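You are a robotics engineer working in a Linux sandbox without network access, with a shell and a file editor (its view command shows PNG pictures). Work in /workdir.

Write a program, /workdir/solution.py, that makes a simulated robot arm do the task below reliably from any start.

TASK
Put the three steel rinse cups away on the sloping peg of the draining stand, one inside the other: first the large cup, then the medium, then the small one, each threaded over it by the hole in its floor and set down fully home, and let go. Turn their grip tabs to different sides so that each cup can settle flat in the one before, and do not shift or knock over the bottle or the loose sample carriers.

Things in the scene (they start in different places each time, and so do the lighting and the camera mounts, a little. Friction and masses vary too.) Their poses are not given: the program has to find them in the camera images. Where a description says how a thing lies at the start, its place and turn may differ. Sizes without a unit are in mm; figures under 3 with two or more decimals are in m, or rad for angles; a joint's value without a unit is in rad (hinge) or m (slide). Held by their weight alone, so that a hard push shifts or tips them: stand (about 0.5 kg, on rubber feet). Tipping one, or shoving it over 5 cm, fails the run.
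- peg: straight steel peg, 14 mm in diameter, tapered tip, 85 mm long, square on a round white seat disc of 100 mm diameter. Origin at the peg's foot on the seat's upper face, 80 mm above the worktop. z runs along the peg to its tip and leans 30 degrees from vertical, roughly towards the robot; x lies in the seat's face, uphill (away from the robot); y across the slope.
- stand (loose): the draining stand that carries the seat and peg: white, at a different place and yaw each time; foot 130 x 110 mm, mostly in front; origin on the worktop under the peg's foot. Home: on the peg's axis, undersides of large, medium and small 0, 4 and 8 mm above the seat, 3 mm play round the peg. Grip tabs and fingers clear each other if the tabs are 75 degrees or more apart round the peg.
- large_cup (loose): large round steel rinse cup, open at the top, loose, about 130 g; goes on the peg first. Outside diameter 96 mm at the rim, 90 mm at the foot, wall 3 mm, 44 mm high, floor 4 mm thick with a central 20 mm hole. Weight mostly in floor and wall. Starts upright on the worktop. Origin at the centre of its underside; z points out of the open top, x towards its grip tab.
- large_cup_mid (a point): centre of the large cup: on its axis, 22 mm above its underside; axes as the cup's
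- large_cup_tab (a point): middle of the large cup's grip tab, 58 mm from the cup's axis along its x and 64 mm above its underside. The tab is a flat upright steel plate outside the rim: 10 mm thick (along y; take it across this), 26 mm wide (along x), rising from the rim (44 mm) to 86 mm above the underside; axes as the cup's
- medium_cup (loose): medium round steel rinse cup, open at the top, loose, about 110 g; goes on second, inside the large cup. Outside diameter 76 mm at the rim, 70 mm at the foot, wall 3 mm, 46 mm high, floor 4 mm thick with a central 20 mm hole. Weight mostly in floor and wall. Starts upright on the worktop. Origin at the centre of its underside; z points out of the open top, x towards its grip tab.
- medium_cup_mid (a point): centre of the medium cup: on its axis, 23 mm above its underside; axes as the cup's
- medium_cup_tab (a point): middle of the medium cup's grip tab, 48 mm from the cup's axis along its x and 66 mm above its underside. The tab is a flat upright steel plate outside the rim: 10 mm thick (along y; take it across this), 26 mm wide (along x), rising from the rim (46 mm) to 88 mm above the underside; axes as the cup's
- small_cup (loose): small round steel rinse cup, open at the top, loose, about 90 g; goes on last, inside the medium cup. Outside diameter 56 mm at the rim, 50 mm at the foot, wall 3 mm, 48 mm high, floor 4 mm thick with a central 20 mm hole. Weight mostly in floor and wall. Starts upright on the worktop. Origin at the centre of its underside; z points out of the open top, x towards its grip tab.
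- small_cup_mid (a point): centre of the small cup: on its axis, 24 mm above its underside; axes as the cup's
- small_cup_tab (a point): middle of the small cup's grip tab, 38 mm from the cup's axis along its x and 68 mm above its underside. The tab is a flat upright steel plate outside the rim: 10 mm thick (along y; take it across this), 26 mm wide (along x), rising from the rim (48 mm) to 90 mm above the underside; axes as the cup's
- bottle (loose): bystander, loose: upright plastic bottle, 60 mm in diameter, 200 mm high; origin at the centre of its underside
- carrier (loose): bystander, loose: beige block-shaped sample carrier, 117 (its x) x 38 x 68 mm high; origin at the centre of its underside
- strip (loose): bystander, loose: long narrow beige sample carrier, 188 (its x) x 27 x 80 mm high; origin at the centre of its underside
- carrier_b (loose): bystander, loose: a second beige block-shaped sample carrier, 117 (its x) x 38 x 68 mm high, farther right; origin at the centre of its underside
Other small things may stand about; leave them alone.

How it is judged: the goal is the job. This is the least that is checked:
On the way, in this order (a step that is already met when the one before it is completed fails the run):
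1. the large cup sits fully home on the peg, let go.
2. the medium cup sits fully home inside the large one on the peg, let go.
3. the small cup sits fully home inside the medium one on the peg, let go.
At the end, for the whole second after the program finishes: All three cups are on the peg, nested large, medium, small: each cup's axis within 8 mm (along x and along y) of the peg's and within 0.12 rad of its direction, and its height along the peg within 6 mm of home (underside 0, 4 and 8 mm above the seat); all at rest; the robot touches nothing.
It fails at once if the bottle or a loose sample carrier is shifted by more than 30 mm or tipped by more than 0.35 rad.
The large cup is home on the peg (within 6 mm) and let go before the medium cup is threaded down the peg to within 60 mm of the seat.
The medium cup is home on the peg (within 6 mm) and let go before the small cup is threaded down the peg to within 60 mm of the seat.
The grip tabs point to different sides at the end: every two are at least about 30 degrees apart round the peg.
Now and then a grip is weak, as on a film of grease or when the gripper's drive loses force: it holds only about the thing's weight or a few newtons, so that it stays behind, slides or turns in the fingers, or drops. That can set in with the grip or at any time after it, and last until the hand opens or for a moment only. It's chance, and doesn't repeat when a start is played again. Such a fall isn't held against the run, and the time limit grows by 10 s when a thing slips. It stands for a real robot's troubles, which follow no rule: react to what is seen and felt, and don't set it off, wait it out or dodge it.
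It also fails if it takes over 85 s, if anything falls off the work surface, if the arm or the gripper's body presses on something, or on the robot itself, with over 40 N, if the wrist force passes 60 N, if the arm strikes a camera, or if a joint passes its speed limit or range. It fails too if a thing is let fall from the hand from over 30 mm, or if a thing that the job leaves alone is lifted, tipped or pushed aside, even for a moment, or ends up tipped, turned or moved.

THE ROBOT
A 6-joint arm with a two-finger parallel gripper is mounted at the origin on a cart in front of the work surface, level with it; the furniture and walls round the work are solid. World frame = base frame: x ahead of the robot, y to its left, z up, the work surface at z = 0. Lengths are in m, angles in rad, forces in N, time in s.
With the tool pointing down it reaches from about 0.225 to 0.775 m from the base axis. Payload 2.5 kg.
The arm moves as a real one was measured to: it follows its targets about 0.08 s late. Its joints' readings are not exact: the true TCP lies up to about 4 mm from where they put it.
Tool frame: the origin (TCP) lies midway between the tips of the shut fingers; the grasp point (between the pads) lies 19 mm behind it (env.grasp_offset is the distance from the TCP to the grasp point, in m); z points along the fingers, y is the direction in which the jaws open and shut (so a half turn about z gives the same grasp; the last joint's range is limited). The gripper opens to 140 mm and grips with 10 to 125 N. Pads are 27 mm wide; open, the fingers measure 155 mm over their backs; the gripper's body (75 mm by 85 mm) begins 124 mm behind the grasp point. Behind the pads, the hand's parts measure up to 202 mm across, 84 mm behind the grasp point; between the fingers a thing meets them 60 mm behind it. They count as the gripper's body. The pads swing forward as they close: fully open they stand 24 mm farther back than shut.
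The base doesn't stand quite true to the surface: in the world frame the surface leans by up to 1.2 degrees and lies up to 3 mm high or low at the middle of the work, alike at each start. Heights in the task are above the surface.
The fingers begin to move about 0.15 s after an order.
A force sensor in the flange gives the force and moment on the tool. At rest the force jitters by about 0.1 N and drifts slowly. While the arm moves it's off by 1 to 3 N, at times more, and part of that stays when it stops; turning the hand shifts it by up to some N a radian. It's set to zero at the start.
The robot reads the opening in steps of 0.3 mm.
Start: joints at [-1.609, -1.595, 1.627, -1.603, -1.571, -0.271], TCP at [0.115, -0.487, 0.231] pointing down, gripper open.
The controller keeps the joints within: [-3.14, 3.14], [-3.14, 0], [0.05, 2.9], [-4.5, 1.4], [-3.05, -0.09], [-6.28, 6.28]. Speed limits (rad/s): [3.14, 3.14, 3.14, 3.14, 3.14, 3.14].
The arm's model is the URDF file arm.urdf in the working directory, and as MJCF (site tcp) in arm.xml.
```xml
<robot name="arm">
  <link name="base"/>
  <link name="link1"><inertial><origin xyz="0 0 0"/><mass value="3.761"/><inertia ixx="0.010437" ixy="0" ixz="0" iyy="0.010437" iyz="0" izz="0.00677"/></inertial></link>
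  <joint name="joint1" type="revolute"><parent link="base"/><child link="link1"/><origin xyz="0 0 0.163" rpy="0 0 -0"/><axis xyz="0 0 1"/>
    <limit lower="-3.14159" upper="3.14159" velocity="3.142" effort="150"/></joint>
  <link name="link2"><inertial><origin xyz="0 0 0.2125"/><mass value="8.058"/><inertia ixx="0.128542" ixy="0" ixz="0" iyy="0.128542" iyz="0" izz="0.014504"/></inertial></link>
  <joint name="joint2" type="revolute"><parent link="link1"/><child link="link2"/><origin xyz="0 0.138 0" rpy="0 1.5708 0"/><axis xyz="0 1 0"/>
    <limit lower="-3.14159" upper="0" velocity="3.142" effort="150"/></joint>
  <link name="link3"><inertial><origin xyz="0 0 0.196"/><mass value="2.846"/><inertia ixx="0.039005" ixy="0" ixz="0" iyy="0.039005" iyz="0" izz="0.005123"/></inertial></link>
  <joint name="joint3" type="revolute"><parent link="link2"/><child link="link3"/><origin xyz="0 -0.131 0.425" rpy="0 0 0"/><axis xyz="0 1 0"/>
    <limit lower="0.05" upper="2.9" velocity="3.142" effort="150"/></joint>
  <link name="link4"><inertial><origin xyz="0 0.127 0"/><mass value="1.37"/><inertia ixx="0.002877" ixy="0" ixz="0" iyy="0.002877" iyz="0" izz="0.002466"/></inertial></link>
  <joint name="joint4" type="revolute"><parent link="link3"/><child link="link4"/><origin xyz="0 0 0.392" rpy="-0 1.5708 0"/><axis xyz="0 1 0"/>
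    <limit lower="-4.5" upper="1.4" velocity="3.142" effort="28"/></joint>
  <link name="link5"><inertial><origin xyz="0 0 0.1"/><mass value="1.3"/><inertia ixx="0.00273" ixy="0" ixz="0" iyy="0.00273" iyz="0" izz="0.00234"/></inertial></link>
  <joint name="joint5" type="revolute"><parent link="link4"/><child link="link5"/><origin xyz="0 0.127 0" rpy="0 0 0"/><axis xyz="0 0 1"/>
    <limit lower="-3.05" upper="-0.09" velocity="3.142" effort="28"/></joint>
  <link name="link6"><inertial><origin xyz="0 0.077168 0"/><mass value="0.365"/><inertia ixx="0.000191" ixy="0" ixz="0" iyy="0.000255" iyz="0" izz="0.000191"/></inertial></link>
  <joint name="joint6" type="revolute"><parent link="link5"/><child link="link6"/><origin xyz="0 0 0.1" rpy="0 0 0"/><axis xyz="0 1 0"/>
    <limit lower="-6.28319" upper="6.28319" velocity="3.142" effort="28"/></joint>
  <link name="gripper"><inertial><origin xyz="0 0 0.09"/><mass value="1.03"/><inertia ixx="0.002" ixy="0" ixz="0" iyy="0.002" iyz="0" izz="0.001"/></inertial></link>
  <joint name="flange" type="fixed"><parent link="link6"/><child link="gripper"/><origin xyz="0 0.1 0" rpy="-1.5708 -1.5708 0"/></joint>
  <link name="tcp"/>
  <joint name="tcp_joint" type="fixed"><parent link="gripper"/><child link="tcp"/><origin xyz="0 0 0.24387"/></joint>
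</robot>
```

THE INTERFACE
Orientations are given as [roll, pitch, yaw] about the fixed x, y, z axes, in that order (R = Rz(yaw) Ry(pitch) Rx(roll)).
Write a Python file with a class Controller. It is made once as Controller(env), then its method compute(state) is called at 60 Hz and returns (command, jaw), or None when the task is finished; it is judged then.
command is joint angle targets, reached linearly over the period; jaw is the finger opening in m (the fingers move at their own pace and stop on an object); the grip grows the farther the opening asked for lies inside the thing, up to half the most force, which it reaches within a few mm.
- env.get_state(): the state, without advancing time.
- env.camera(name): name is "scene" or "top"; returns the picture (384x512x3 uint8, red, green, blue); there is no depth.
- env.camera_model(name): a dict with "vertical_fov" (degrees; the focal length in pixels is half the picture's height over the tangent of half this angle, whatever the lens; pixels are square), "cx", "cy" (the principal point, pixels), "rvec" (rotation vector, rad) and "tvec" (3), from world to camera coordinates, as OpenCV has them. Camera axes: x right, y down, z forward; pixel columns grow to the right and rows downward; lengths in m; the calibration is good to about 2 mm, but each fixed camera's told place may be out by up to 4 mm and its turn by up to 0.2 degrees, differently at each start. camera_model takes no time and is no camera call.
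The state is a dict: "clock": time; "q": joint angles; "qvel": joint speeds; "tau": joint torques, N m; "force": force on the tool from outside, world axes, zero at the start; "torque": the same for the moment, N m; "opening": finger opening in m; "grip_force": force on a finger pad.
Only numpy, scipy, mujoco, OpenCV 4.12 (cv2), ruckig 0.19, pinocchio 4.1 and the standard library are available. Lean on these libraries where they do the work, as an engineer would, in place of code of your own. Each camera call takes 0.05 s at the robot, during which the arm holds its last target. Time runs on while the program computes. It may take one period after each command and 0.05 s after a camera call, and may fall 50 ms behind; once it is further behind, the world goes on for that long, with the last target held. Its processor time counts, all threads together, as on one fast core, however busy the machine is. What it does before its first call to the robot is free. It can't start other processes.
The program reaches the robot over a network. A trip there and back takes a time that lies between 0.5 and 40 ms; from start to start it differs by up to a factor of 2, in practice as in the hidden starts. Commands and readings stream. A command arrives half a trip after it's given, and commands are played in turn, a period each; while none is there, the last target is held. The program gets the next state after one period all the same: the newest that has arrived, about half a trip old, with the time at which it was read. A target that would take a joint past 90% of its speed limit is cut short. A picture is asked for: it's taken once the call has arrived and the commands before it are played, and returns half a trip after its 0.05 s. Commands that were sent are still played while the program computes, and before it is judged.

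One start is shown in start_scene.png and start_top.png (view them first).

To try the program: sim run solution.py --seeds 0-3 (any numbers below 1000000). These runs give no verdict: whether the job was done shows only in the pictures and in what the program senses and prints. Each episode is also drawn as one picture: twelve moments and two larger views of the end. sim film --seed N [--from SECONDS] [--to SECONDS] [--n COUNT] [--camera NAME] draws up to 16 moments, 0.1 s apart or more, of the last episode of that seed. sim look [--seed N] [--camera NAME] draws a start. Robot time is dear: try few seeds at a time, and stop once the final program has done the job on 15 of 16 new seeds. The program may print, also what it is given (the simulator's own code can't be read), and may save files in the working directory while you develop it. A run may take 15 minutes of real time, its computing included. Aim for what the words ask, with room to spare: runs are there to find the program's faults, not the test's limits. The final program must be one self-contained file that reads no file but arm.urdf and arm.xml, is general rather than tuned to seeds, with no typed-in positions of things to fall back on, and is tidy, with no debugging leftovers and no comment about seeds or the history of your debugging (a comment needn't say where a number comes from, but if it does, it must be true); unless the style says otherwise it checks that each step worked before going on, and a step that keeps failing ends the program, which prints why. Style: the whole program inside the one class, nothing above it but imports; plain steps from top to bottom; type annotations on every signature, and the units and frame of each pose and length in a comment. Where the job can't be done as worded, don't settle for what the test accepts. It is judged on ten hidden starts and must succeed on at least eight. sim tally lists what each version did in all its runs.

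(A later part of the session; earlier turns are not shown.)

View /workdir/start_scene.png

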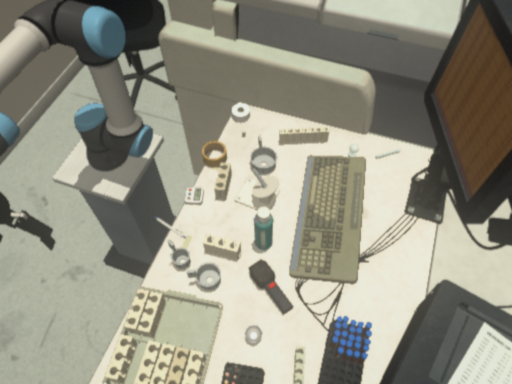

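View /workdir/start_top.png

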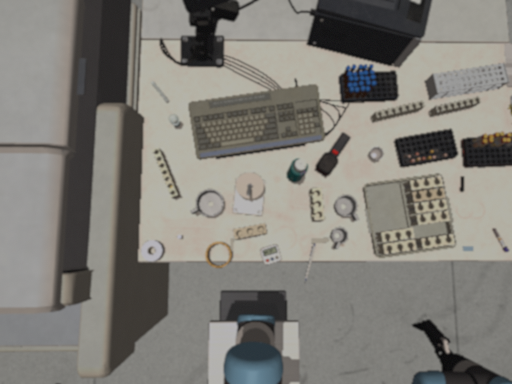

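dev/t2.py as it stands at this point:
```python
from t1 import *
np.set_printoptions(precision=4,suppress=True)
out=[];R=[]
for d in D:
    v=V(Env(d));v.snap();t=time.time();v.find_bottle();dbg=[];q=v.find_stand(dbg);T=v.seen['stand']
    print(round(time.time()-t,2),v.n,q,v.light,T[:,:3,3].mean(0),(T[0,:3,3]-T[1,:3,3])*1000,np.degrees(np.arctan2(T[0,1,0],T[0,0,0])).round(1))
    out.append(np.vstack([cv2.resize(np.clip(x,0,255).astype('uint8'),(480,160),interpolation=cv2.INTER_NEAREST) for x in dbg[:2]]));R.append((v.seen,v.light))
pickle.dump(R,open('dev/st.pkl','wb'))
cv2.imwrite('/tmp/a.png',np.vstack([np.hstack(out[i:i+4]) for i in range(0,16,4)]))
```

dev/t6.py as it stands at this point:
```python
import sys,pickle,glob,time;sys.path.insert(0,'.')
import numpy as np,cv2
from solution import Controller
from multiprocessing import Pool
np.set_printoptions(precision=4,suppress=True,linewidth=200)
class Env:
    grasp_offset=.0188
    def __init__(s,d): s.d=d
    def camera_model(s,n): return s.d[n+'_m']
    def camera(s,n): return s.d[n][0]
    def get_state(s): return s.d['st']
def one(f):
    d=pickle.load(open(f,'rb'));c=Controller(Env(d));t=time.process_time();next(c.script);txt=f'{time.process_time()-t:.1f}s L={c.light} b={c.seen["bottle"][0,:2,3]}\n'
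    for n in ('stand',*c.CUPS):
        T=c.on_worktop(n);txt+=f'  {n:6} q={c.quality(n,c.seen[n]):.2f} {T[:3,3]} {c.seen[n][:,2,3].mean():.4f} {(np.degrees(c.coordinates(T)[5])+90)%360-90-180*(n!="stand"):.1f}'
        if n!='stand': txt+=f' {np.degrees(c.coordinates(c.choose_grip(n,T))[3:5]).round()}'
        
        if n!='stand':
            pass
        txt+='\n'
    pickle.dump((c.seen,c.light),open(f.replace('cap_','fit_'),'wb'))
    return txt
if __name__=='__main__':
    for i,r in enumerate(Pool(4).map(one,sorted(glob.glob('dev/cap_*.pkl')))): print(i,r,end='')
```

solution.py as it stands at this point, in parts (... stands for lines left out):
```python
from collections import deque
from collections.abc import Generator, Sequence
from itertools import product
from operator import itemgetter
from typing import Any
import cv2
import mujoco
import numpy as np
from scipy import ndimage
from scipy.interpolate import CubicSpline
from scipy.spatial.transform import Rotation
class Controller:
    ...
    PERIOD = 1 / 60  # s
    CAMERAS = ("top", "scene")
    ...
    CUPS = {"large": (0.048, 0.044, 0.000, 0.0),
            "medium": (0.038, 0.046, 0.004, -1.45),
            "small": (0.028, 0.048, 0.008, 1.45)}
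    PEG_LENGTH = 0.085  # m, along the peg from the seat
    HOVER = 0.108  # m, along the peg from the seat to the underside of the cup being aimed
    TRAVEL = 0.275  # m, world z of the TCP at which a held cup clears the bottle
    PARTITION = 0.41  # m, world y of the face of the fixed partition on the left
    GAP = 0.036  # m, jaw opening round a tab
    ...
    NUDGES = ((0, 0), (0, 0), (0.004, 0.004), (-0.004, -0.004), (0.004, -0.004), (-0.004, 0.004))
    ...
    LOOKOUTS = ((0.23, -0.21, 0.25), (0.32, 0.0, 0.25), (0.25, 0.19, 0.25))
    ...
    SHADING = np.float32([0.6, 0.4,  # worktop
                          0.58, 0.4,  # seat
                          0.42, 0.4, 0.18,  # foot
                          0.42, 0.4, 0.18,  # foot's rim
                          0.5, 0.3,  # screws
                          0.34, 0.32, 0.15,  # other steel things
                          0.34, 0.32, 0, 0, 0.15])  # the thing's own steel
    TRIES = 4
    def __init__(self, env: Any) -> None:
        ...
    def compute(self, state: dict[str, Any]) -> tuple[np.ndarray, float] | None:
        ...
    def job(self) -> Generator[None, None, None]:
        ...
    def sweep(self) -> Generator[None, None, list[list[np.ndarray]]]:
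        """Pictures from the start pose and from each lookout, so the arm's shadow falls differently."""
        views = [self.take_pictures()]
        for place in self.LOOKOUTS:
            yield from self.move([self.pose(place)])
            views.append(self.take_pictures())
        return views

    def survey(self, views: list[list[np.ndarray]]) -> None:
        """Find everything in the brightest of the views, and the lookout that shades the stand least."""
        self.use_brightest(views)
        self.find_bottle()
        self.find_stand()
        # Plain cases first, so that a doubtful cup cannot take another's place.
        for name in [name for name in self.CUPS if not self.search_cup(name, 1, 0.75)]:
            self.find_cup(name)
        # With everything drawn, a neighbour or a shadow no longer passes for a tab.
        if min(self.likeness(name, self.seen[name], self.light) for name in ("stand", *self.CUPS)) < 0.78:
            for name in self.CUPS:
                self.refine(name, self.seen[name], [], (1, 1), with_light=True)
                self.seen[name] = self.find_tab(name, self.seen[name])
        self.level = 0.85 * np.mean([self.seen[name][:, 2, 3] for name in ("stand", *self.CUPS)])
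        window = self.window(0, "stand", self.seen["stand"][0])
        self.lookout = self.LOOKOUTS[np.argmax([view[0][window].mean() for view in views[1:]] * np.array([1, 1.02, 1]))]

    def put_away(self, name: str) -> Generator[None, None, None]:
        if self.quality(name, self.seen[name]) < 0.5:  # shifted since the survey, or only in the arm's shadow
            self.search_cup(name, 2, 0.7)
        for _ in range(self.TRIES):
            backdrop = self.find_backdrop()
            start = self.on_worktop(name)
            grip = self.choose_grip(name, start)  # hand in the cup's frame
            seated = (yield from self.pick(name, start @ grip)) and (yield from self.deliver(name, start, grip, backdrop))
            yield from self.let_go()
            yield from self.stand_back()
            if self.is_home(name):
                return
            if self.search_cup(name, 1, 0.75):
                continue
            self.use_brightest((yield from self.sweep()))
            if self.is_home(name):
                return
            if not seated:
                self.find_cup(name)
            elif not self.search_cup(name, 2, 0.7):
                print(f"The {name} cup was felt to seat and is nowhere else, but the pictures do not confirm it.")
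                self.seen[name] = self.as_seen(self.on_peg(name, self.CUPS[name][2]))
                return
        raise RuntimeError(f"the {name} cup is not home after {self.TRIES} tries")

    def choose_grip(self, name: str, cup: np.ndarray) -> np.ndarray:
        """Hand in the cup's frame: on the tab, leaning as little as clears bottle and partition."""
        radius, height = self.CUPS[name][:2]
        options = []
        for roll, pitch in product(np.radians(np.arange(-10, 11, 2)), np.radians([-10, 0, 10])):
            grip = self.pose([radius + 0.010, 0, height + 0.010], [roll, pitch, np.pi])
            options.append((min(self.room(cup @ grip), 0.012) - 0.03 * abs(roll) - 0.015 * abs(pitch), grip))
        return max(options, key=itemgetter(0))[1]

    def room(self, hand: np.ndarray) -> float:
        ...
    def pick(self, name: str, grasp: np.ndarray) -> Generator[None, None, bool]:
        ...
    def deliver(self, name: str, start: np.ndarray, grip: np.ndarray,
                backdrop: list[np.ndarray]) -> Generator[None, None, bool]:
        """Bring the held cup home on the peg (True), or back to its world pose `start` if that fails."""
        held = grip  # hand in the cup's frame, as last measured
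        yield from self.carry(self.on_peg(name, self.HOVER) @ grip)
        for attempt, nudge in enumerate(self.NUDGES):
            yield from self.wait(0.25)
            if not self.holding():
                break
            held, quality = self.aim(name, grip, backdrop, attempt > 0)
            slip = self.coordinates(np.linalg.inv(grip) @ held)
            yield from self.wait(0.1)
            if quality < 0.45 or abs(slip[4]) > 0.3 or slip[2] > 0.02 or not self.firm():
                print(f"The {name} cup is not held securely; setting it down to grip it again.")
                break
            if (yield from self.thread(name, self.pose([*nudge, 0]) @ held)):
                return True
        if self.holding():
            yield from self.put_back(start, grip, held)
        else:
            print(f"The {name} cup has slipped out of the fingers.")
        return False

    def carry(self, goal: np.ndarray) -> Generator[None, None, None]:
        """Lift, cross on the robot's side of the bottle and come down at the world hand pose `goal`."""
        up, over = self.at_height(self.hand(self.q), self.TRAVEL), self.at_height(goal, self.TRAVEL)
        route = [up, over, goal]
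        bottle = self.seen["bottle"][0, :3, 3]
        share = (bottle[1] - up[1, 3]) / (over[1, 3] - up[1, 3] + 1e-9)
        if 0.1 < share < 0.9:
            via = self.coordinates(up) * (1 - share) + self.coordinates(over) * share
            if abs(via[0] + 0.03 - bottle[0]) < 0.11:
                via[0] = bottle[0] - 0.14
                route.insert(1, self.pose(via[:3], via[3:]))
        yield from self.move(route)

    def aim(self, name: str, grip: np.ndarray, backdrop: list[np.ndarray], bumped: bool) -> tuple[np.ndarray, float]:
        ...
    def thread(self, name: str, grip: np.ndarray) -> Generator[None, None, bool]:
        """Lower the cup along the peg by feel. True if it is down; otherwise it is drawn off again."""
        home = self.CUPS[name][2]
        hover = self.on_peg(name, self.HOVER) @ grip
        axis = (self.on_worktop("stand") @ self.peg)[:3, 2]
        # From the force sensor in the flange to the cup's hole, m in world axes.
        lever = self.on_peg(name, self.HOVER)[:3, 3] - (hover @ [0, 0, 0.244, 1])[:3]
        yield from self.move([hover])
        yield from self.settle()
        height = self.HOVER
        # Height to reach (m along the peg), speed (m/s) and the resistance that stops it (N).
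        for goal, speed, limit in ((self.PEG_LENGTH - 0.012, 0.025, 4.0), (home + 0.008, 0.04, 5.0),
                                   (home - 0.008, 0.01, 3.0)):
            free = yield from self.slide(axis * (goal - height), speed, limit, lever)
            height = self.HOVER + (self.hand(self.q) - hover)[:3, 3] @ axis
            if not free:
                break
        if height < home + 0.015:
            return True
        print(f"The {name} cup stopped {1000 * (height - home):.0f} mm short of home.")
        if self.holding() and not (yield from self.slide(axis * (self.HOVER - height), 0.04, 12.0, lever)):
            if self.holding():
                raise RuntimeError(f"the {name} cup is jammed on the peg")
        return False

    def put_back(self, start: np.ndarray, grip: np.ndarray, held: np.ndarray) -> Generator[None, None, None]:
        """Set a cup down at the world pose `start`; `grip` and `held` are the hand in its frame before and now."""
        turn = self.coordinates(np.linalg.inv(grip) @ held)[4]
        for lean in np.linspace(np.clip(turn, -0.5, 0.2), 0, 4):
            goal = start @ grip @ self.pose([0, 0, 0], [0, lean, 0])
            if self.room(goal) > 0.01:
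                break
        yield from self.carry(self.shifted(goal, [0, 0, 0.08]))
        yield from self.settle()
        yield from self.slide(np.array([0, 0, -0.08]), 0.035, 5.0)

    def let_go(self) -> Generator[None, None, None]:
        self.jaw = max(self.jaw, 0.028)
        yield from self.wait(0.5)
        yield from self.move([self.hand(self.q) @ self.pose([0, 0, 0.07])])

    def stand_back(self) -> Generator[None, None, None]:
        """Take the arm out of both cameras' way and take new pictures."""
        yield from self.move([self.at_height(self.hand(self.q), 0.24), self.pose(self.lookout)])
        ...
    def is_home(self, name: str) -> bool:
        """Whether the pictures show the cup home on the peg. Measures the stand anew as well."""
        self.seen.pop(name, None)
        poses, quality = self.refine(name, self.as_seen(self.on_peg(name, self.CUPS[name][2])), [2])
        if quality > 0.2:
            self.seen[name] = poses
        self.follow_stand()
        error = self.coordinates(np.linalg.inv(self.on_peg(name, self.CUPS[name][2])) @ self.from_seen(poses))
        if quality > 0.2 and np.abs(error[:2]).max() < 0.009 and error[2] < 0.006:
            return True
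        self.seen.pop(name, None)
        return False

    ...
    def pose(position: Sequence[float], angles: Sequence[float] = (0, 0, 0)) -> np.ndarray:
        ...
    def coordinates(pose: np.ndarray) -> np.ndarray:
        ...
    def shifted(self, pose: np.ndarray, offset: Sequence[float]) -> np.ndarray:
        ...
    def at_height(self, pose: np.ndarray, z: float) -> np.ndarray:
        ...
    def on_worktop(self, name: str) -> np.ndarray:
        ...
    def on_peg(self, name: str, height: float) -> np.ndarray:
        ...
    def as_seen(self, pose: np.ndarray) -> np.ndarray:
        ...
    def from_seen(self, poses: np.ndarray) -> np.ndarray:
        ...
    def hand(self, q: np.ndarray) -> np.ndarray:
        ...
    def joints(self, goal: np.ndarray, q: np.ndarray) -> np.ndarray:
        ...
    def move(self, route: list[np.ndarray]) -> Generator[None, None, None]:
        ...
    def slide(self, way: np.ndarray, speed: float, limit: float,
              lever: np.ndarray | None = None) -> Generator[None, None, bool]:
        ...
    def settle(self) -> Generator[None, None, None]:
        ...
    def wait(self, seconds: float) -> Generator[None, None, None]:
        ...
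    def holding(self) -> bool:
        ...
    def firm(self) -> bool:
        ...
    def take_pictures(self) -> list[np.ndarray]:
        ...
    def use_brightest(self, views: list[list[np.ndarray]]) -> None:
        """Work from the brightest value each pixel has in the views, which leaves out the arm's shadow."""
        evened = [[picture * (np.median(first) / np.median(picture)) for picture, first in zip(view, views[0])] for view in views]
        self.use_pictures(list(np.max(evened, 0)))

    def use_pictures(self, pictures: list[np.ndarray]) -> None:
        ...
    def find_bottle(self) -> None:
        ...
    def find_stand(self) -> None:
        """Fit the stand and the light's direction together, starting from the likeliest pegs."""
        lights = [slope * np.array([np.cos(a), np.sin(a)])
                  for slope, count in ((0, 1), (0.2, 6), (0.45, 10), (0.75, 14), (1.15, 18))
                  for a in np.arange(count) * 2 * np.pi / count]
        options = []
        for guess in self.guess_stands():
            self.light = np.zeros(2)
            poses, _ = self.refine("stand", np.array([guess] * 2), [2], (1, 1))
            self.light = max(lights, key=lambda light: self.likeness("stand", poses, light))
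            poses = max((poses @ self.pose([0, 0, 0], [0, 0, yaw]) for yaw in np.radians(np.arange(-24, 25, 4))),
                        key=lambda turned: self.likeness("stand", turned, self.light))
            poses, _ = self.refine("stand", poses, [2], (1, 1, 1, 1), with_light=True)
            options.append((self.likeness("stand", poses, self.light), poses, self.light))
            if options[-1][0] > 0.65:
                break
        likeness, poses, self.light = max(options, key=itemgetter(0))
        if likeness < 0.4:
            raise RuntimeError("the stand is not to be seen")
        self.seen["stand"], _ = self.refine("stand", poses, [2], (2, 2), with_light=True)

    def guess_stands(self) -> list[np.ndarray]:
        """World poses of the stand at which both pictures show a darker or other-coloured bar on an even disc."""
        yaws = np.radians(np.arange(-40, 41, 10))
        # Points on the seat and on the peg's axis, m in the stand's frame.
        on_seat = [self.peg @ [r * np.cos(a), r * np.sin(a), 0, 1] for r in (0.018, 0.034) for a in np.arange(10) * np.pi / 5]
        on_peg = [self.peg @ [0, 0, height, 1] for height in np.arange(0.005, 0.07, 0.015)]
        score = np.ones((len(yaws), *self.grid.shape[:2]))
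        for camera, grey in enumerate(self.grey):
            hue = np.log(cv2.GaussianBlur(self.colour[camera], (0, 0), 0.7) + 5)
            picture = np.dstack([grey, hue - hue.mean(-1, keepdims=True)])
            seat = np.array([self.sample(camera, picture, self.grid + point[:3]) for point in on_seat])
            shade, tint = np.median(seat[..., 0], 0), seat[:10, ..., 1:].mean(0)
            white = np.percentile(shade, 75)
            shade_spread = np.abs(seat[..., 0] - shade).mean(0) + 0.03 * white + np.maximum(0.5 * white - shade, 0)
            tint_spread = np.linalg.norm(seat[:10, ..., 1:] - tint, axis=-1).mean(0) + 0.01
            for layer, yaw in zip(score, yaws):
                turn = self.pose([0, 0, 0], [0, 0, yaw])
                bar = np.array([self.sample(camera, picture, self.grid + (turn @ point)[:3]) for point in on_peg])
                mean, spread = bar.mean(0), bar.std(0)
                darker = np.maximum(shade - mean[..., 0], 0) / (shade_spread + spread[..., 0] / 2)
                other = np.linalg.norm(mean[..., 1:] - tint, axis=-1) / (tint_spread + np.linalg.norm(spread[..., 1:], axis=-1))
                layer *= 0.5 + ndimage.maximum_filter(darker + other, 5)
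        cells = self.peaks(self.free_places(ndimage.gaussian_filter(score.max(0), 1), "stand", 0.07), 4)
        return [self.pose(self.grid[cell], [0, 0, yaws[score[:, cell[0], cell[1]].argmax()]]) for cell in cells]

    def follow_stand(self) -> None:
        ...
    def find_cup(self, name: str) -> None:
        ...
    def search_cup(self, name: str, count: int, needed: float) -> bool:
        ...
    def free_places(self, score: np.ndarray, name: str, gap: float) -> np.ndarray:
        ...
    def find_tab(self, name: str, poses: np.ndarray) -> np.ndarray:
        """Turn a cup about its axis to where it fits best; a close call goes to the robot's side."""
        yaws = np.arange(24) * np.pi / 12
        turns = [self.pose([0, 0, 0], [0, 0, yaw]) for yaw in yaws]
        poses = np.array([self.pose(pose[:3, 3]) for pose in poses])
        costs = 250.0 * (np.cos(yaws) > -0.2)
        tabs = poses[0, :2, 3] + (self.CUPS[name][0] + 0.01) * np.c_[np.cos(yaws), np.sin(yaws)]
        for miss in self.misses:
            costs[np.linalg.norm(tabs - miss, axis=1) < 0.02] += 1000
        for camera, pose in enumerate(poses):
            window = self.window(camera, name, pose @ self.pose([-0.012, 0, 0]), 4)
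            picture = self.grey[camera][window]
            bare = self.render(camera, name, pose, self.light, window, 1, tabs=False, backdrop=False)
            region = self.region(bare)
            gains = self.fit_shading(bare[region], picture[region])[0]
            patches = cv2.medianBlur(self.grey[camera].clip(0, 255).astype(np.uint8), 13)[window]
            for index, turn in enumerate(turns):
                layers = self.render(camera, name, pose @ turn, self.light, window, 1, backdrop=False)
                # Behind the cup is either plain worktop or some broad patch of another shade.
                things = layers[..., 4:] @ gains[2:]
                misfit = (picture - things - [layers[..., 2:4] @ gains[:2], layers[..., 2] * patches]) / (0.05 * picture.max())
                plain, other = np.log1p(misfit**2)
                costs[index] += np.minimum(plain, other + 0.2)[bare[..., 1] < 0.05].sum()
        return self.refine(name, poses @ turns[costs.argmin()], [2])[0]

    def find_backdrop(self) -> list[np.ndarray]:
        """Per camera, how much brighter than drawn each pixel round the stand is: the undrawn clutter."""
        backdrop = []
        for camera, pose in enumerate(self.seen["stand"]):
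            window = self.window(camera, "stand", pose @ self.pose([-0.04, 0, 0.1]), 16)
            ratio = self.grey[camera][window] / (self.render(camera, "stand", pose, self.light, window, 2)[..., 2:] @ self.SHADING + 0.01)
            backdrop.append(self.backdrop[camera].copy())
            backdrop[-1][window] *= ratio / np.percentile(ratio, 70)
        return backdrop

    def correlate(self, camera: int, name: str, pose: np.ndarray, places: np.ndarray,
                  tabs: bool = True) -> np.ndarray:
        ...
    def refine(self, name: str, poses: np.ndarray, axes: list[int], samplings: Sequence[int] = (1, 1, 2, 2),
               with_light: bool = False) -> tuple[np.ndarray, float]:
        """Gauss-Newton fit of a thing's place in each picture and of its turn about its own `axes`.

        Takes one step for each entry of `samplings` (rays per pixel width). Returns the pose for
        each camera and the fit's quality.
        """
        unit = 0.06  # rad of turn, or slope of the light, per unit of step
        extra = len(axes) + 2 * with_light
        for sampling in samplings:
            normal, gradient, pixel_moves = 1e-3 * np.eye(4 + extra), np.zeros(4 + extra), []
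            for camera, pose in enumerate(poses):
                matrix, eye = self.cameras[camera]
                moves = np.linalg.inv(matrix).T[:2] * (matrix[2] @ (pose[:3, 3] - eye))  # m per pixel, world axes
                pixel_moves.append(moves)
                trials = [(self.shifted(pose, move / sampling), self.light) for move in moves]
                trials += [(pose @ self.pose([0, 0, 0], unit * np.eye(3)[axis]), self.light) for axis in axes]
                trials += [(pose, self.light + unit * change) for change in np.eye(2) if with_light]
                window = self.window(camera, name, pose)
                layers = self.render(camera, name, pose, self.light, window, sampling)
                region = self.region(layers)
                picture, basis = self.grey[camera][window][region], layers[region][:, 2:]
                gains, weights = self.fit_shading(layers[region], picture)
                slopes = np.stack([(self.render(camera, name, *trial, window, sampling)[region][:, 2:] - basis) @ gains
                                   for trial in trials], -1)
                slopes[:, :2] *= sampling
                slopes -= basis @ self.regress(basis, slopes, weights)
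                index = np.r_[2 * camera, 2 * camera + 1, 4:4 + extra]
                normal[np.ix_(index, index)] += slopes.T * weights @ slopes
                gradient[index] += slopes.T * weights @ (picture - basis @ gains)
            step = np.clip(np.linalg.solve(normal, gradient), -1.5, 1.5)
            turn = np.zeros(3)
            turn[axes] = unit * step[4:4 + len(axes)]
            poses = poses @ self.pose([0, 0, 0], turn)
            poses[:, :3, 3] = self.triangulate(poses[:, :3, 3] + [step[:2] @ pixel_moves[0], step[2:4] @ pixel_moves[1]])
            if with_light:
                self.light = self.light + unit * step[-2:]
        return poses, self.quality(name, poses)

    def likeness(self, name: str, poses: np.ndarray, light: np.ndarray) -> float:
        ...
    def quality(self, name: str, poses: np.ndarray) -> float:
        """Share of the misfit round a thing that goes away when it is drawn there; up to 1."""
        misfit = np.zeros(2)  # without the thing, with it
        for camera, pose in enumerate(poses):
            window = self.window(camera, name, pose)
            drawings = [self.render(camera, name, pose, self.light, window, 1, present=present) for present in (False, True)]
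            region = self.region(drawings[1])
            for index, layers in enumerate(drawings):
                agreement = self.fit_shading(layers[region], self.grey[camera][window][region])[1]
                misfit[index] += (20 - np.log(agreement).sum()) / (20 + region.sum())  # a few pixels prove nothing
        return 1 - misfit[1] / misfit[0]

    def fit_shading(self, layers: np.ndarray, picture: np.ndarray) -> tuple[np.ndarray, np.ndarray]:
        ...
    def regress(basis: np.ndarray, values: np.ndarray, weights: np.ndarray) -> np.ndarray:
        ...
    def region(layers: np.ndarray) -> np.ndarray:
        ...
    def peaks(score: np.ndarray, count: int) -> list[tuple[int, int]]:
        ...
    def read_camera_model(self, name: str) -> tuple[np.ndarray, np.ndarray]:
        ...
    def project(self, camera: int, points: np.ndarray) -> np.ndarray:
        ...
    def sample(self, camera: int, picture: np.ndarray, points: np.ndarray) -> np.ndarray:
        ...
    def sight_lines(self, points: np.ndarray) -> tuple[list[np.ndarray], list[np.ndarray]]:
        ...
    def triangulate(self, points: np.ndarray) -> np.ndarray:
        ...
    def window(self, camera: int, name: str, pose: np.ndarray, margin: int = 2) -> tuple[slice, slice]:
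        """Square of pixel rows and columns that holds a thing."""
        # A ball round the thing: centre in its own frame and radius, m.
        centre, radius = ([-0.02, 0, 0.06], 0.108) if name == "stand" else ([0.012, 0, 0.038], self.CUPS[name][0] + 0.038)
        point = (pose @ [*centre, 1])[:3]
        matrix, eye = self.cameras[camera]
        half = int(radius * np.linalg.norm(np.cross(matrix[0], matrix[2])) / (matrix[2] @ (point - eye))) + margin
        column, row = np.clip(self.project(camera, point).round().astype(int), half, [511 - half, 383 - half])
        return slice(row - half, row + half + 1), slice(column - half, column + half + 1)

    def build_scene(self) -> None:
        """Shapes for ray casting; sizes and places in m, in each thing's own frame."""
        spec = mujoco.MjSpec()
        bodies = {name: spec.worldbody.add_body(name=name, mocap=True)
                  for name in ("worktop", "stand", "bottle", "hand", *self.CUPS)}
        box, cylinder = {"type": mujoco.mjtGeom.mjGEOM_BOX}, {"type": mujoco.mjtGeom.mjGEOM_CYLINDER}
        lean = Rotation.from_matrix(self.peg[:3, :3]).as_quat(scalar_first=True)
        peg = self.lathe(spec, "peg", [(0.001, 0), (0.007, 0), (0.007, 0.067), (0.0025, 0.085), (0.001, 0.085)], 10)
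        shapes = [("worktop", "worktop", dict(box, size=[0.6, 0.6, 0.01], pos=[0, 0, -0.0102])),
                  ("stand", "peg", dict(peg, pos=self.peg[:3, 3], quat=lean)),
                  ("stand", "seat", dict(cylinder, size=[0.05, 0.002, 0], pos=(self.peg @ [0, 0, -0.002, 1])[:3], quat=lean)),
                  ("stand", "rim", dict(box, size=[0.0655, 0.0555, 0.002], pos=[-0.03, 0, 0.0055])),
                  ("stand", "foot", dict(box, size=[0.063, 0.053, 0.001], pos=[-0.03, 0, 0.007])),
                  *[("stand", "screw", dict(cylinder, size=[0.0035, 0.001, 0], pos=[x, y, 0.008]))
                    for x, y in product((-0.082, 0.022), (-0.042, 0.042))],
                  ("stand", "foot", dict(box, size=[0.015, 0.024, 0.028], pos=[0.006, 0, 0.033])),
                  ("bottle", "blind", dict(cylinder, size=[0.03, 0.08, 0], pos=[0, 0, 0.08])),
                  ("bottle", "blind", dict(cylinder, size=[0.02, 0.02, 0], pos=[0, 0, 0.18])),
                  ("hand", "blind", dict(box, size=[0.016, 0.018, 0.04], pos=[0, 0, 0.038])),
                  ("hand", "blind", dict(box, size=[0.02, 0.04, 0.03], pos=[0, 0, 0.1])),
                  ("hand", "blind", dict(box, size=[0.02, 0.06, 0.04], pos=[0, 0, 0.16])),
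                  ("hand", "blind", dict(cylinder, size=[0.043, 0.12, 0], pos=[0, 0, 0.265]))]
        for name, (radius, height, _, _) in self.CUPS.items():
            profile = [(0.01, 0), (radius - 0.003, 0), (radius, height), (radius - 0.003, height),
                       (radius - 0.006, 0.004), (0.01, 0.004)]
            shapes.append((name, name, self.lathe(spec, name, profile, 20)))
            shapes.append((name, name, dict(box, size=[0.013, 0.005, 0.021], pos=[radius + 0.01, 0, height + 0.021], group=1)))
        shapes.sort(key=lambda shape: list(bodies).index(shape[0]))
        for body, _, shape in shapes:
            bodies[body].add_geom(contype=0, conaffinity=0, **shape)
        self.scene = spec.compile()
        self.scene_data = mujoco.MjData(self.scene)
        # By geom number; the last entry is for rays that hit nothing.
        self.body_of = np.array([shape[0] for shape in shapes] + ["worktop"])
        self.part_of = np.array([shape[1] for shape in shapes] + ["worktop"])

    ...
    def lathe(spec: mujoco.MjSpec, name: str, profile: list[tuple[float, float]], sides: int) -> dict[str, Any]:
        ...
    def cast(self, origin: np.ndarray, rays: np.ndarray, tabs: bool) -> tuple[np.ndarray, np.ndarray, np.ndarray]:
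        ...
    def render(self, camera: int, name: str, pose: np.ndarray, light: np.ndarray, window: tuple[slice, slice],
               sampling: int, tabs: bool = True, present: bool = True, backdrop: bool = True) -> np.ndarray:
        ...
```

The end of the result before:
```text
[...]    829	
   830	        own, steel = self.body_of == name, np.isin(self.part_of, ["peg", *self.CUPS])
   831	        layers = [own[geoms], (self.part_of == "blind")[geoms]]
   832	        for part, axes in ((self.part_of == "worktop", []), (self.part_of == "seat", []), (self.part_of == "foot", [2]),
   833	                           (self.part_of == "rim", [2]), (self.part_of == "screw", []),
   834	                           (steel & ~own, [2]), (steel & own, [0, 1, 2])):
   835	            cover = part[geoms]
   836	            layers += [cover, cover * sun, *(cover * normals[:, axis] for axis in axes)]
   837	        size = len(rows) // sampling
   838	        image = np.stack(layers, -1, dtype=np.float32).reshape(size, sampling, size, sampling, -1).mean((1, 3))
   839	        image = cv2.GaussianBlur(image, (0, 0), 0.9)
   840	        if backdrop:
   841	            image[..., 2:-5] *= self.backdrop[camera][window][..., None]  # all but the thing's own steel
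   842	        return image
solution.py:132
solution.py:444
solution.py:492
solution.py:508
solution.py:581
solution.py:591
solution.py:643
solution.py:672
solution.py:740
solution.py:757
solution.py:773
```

```bash
cd /workdir; python - <<'E'
s=open('solution.py').read()
def rep(a,b):
    global s
    assert a in s,a
    s=s.replace(a,b)
rep('''            start = self.on_worktop(name)
''','''            start = self.on_worktop(name)  # cup in the world frame
''')
rep('''            seated = (yield from self.pick(name, start @ grip)) and (yield from self.deliver(name, start, grip, backdrop))
''','''            gripped = yield from self.pick(name, start @ grip)
            seated = gripped and (yield from self.deliver(name, start, grip, backdrop))
''')
rep('''    def put_away(self, name: str) -> Generator[None, None, None]:
''','''    def put_away(self, name: str) -> Generator[None, None, None]:
        """Pick, thread, let go and check one cup; if it is not home, find it and start again."""
''')
rep("Pictures from the start pose and from each lookout","Pictures from where the arm is and from each lookout")
rep('''        self.level = 0.85 * np.mean(''','''        # The worktop is within 3 mm of z = 0, so most of a height common to all is camera error.
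        self.level = 0.85 * np.mean(''')
rep('''        self.lookout = self.LOOKOUTS[np.argmax([view[0][window].mean() for view in views[1:]] * np.array([1, 1.02, 1]))]
''','''        brightness = np.array([view[0][window].mean() for view in views[1:]])
        self.lookout = self.LOOKOUTS[np.argmax(brightness * [1, 1.02, 1])]  # the middle one is the nearest
''')
rep('''            grip = self.pose([radius + 0.010''','''            # The TCP goes to the middle of the tab's width, 10 mm above the rim.
            grip = self.pose([radius + 0.010''')
rep("            slip = self.coordinates(np.linalg.inv(grip) @ held)\n","            slip = self.coordinates(np.linalg.inv(grip) @ held)  # m and rad, hand frame\n")
rep("        route = [up, over, goal]\n        bottle = self.seen[\"bottle\"][0, :3, 3]\n","        route = [up, over, goal]  # world poses of the hand\n        bottle = self.seen[\"bottle\"][0, :3, 3]  # m, world frame\n")
rep("                via[0] = bottle[0] - 0.14\n","                via[0] = bottle[0] - 0.14  # m, world x\n")
rep("        hover = self.on_peg(name, self.HOVER) @ grip\n","        hover = self.on_peg(name, self.HOVER) @ grip  # hand in the world frame\n")
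rep('"""Lower the cup along the peg by feel. True if it is down; otherwise it is drawn off again."""','''"""Lower the cup along the peg by feel, `grip` being the hand in the cup's frame.

        True if it is down; otherwise it is drawn off the peg again.
        """''')
rep("        height = self.HOVER\n","        height = self.HOVER  # m along the peg, of the cup's underside\n")
rep('''        if self.holding() and not (yield from self.slide(axis * (self.HOVER - height), 0.04, 12.0, lever)):
            if self.holding():
                raise RuntimeError(f"the {name} cup is jammed on the peg")
''','''        free = yield from self.slide(axis * (self.HOVER - height), 0.04, 12.0, lever)
        if self.holding() and not free:
            raise RuntimeError(f"the {name} cup is jammed on the peg")
''')
rep("        turn = self.coordinates(np.linalg.inv(grip) @ held)[4]\n","        # Lean the hand to undo as much of the cup's turn (rad, about the hand's y) as there is room for.\n        turn = self.coordinates(np.linalg.inv(grip) @ held)[4]\n")
rep('''    def let_go(self) -> Generator[None, None, None]:
''','''    def let_go(self) -> Generator[None, None, None]:
        """Open to 28 mm and back off 70 mm along the hand's z."""
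''')
rep("        error = self.coordinates(np.linalg.inv(self.on_peg(name, self.CUPS[name][2])) @ self.from_seen(poses))\n","        home = self.on_peg(name, self.CUPS[name][2])  # cup in the world frame\n        error = (np.linalg.inv(home) @ self.from_seen(poses))[:3, 3]  # m, cup frame\n")
rep("zip(view, views[0])] for view in views]","zip(view, views[0])]\n                  for view in views]")
rep('''            self.light = max(lights, key=lambda light: self.likeness("stand", poses, light))
            poses = max((poses @ self.pose([0, 0, 0], [0, 0, yaw]) for yaw in np.radians(np.arange(-24, 25, 4))),
                        key=lambda turned: self.likeness("stand", turned, self.light))
''','''            self.light = lights[np.argmax([self.likeness("stand", poses, light) for light in lights])]
            turns = [poses @ self.pose([0, 0, 0], [0, 0, yaw]) for yaw in np.radians(np.arange(-24, 25, 4))]
            poses = turns[np.argmax([self.likeness("stand", turned, self.light) for turned in turns])]
''')
rep("0, 1] for r in (0.018, 0.034) for a in","0, 1]\n                   for r in (0.018, 0.034) for a in")
rep("                other = np.linalg.norm(mean[..., 1:] - tint, axis=-1) / (tint_spread + np.linalg.norm(spread[..., 1:], axis=-1))\n","                other = np.linalg.norm(mean[..., 1:] - tint, axis=-1)\n                other /= tint_spread + np.linalg.norm(spread[..., 1:], axis=-1)\n")
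rep('''                things = layers[..., 4:] @ gains[2:]
                misfit = (picture - things - [layers[..., 2:4] @ gains[:2], layers[..., 2] * patches]) / (0.05 * picture.max())
''','''                grounds = [layers[..., 2:4] @ gains[:2], layers[..., 2] * patches]
                misfit = (picture - layers[..., 4:] @ gains[2:] - grounds) / (0.05 * picture.max())
''')
rep('''            ratio = self.grey[camera][window] / (self.render(camera, "stand", pose, self.light, window, 2)[..., 2:] @ self.SHADING + 0.01)
''','''            drawn = self.render(camera, "stand", pose, self.light, window, 2)[..., 2:] @ self.SHADING
            ratio = self.grey[camera][window] / (drawn + 0.01)
''')
rep('''            poses[:, :3, 3] = self.triangulate(poses[:, :3, 3] + [step[:2] @ pixel_moves[0], step[2:4] @ pixel_moves[1]])
''','''            shifts = [step[:2] @ pixel_moves[0], step[2:4] @ pixel_moves[1]]  # m, world axes
            poses[:, :3, 3] = self.triangulate(poses[:, :3, 3] + shifts)
''')
rep("window, 1, present=present) for present in (False, True)]","window, 1, present=present)\n                        for present in (False, True)]")
rep('''        centre, radius = ([-0.02, 0, 0.06], 0.108) if name == "stand" else ([0.012, 0, 0.038], self.CUPS[name][0] + 0.038)
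''','''        centre, radius = [-0.02, 0, 0.06], 0.108
        if name in self.CUPS:
            centre, radius = [0.012, 0, 0.038], self.CUPS[name][0] + 0.038
''')
rep('''        shapes = [("worktop"''','''        seat = (self.peg @ [0, 0, -0.002, 1])[:3]
        shapes = [("worktop"''')
rep("pos=(self.peg @ [0, 0, -0.002, 1])[:3], quat","pos=seat, quat")
rep('''            shapes.append((name, name, self.lathe(spec, name, profile, 20)))
            shapes.append((name, name, dict(box, size=[0.013, 0.005, 0.021], pos=[radius + 0.01, 0, height + 0.021], group=1)))
        shapes.sort(key=lambda shape: list(bodies).index(shape[0]))
''','''            tab = dict(box, size=[0.013, 0.005, 0.021], pos=[radius + 0.01, 0, height + 0.021], group=1)
            shapes += [(name, name, self.lathe(spec, name, profile, 20)), (name, name, tab)]
''')
rep("        # By geom number; the last","        # By geom number, which follows the order of the bodies; the last")
rep("        tabs = poses[0, :2, 3] + (self.CUPS[name][0] + 0.01) * np.c_[np.cos(yaws), np.sin(yaws)]\n","        # World x, y (m) of the tab at each turn; it cannot be where the jaws have shut on nothing.\n        tabs = poses[0, :2, 3] + (self.CUPS[name][0] + 0.01) * np.c_[np.cos(yaws), np.sin(yaws)]\n")
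open('solution.py','w').write(s)
E
awk 'length>120{print FILENAME":"NR}' solution.py; grep -n "lambda\|print(" solution.py; cat > dev/t25.py <<'E'
import pickle,glob,cv2,numpy as np
o=[]
for f in sorted(glob.glob('dev/old/log_*.pkl')):
    d=pickle.load(open(f,'rb'))
    if len(d['pics'])<7: continue
    a,b=[d['pics'][i]['im'][0][120:280,130:400].mean(-1) for i in (0,-1)];b*=np.median(a/b);o.append(np.clip(128+3*(b-a),0,255))
o+=[o[0]*0]*(-len(o)%6);cv2.imwrite('/tmp/a.png',np.vstack([np.hstack(o[i:i+6]) for i in range(0,len(o),6)]).astype('uint8'))
E
python dev/t25.py; OMP_NUM_THREADS=1 python dev/t6.py 2>&1 | tail -1; python - <<'E'
import sys;sys.path.insert(0,'dev')
from t6 import *
c=Controller(Env(pickle.load(open(sorted(glob.glob('dev/cap_*.pkl'))[0],'rb'))));print([c.scene.body(b).name for b in c.scene.geom_bodyid]==list(c.body_of[:-1]));c.survey([c.take_pictures()]*4);print([c.quality(n,c.seen[n]) for n in c.CUPS])
E
```

View /tmp/a.png

```text
86:            print(f"Stopped: {reason}")
98:            print(f"The {name} cup is home at {self.state['clock']:.1f} s.")
149:                print(f"The {name} cup was felt to seat and is nowhere else, but the pictures do not confirm it.")
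180:            print(f"The fingers met something on the way down to the {name} cup.")
186:            print(f"The {name} cup's tab is not firmly gripped.")
205:                print(f"The {name} cup is not held securely; setting it down to grip it again.")
212:            print(f"The {name} cup has slipped out of the fingers.")
277:        print(f"The {name} cup stopped {1000 * (height - home):.0f} mm short of home.")
KeyError: 'bottle'
True
[np.float64(0.8329480234632987), np.float64(0.8393311692448935), np.float64(0.7367527859796857)]
```

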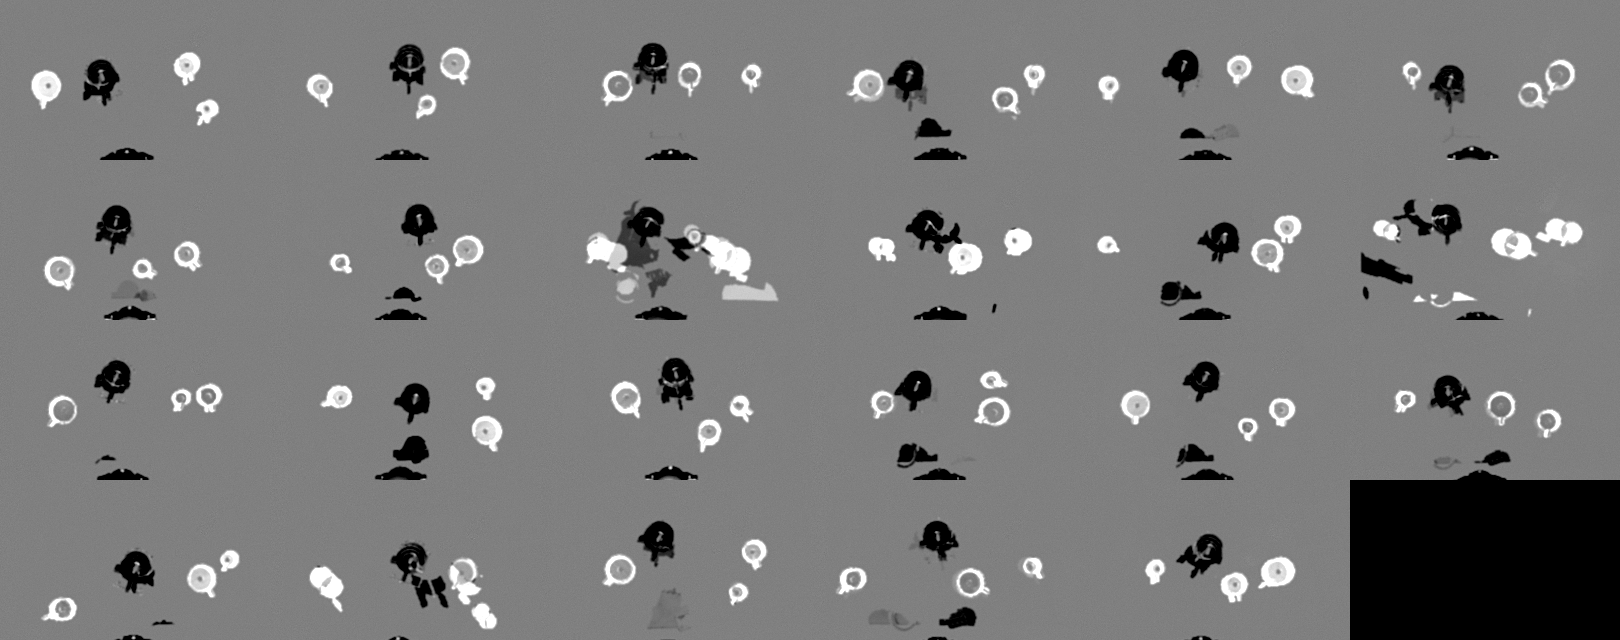

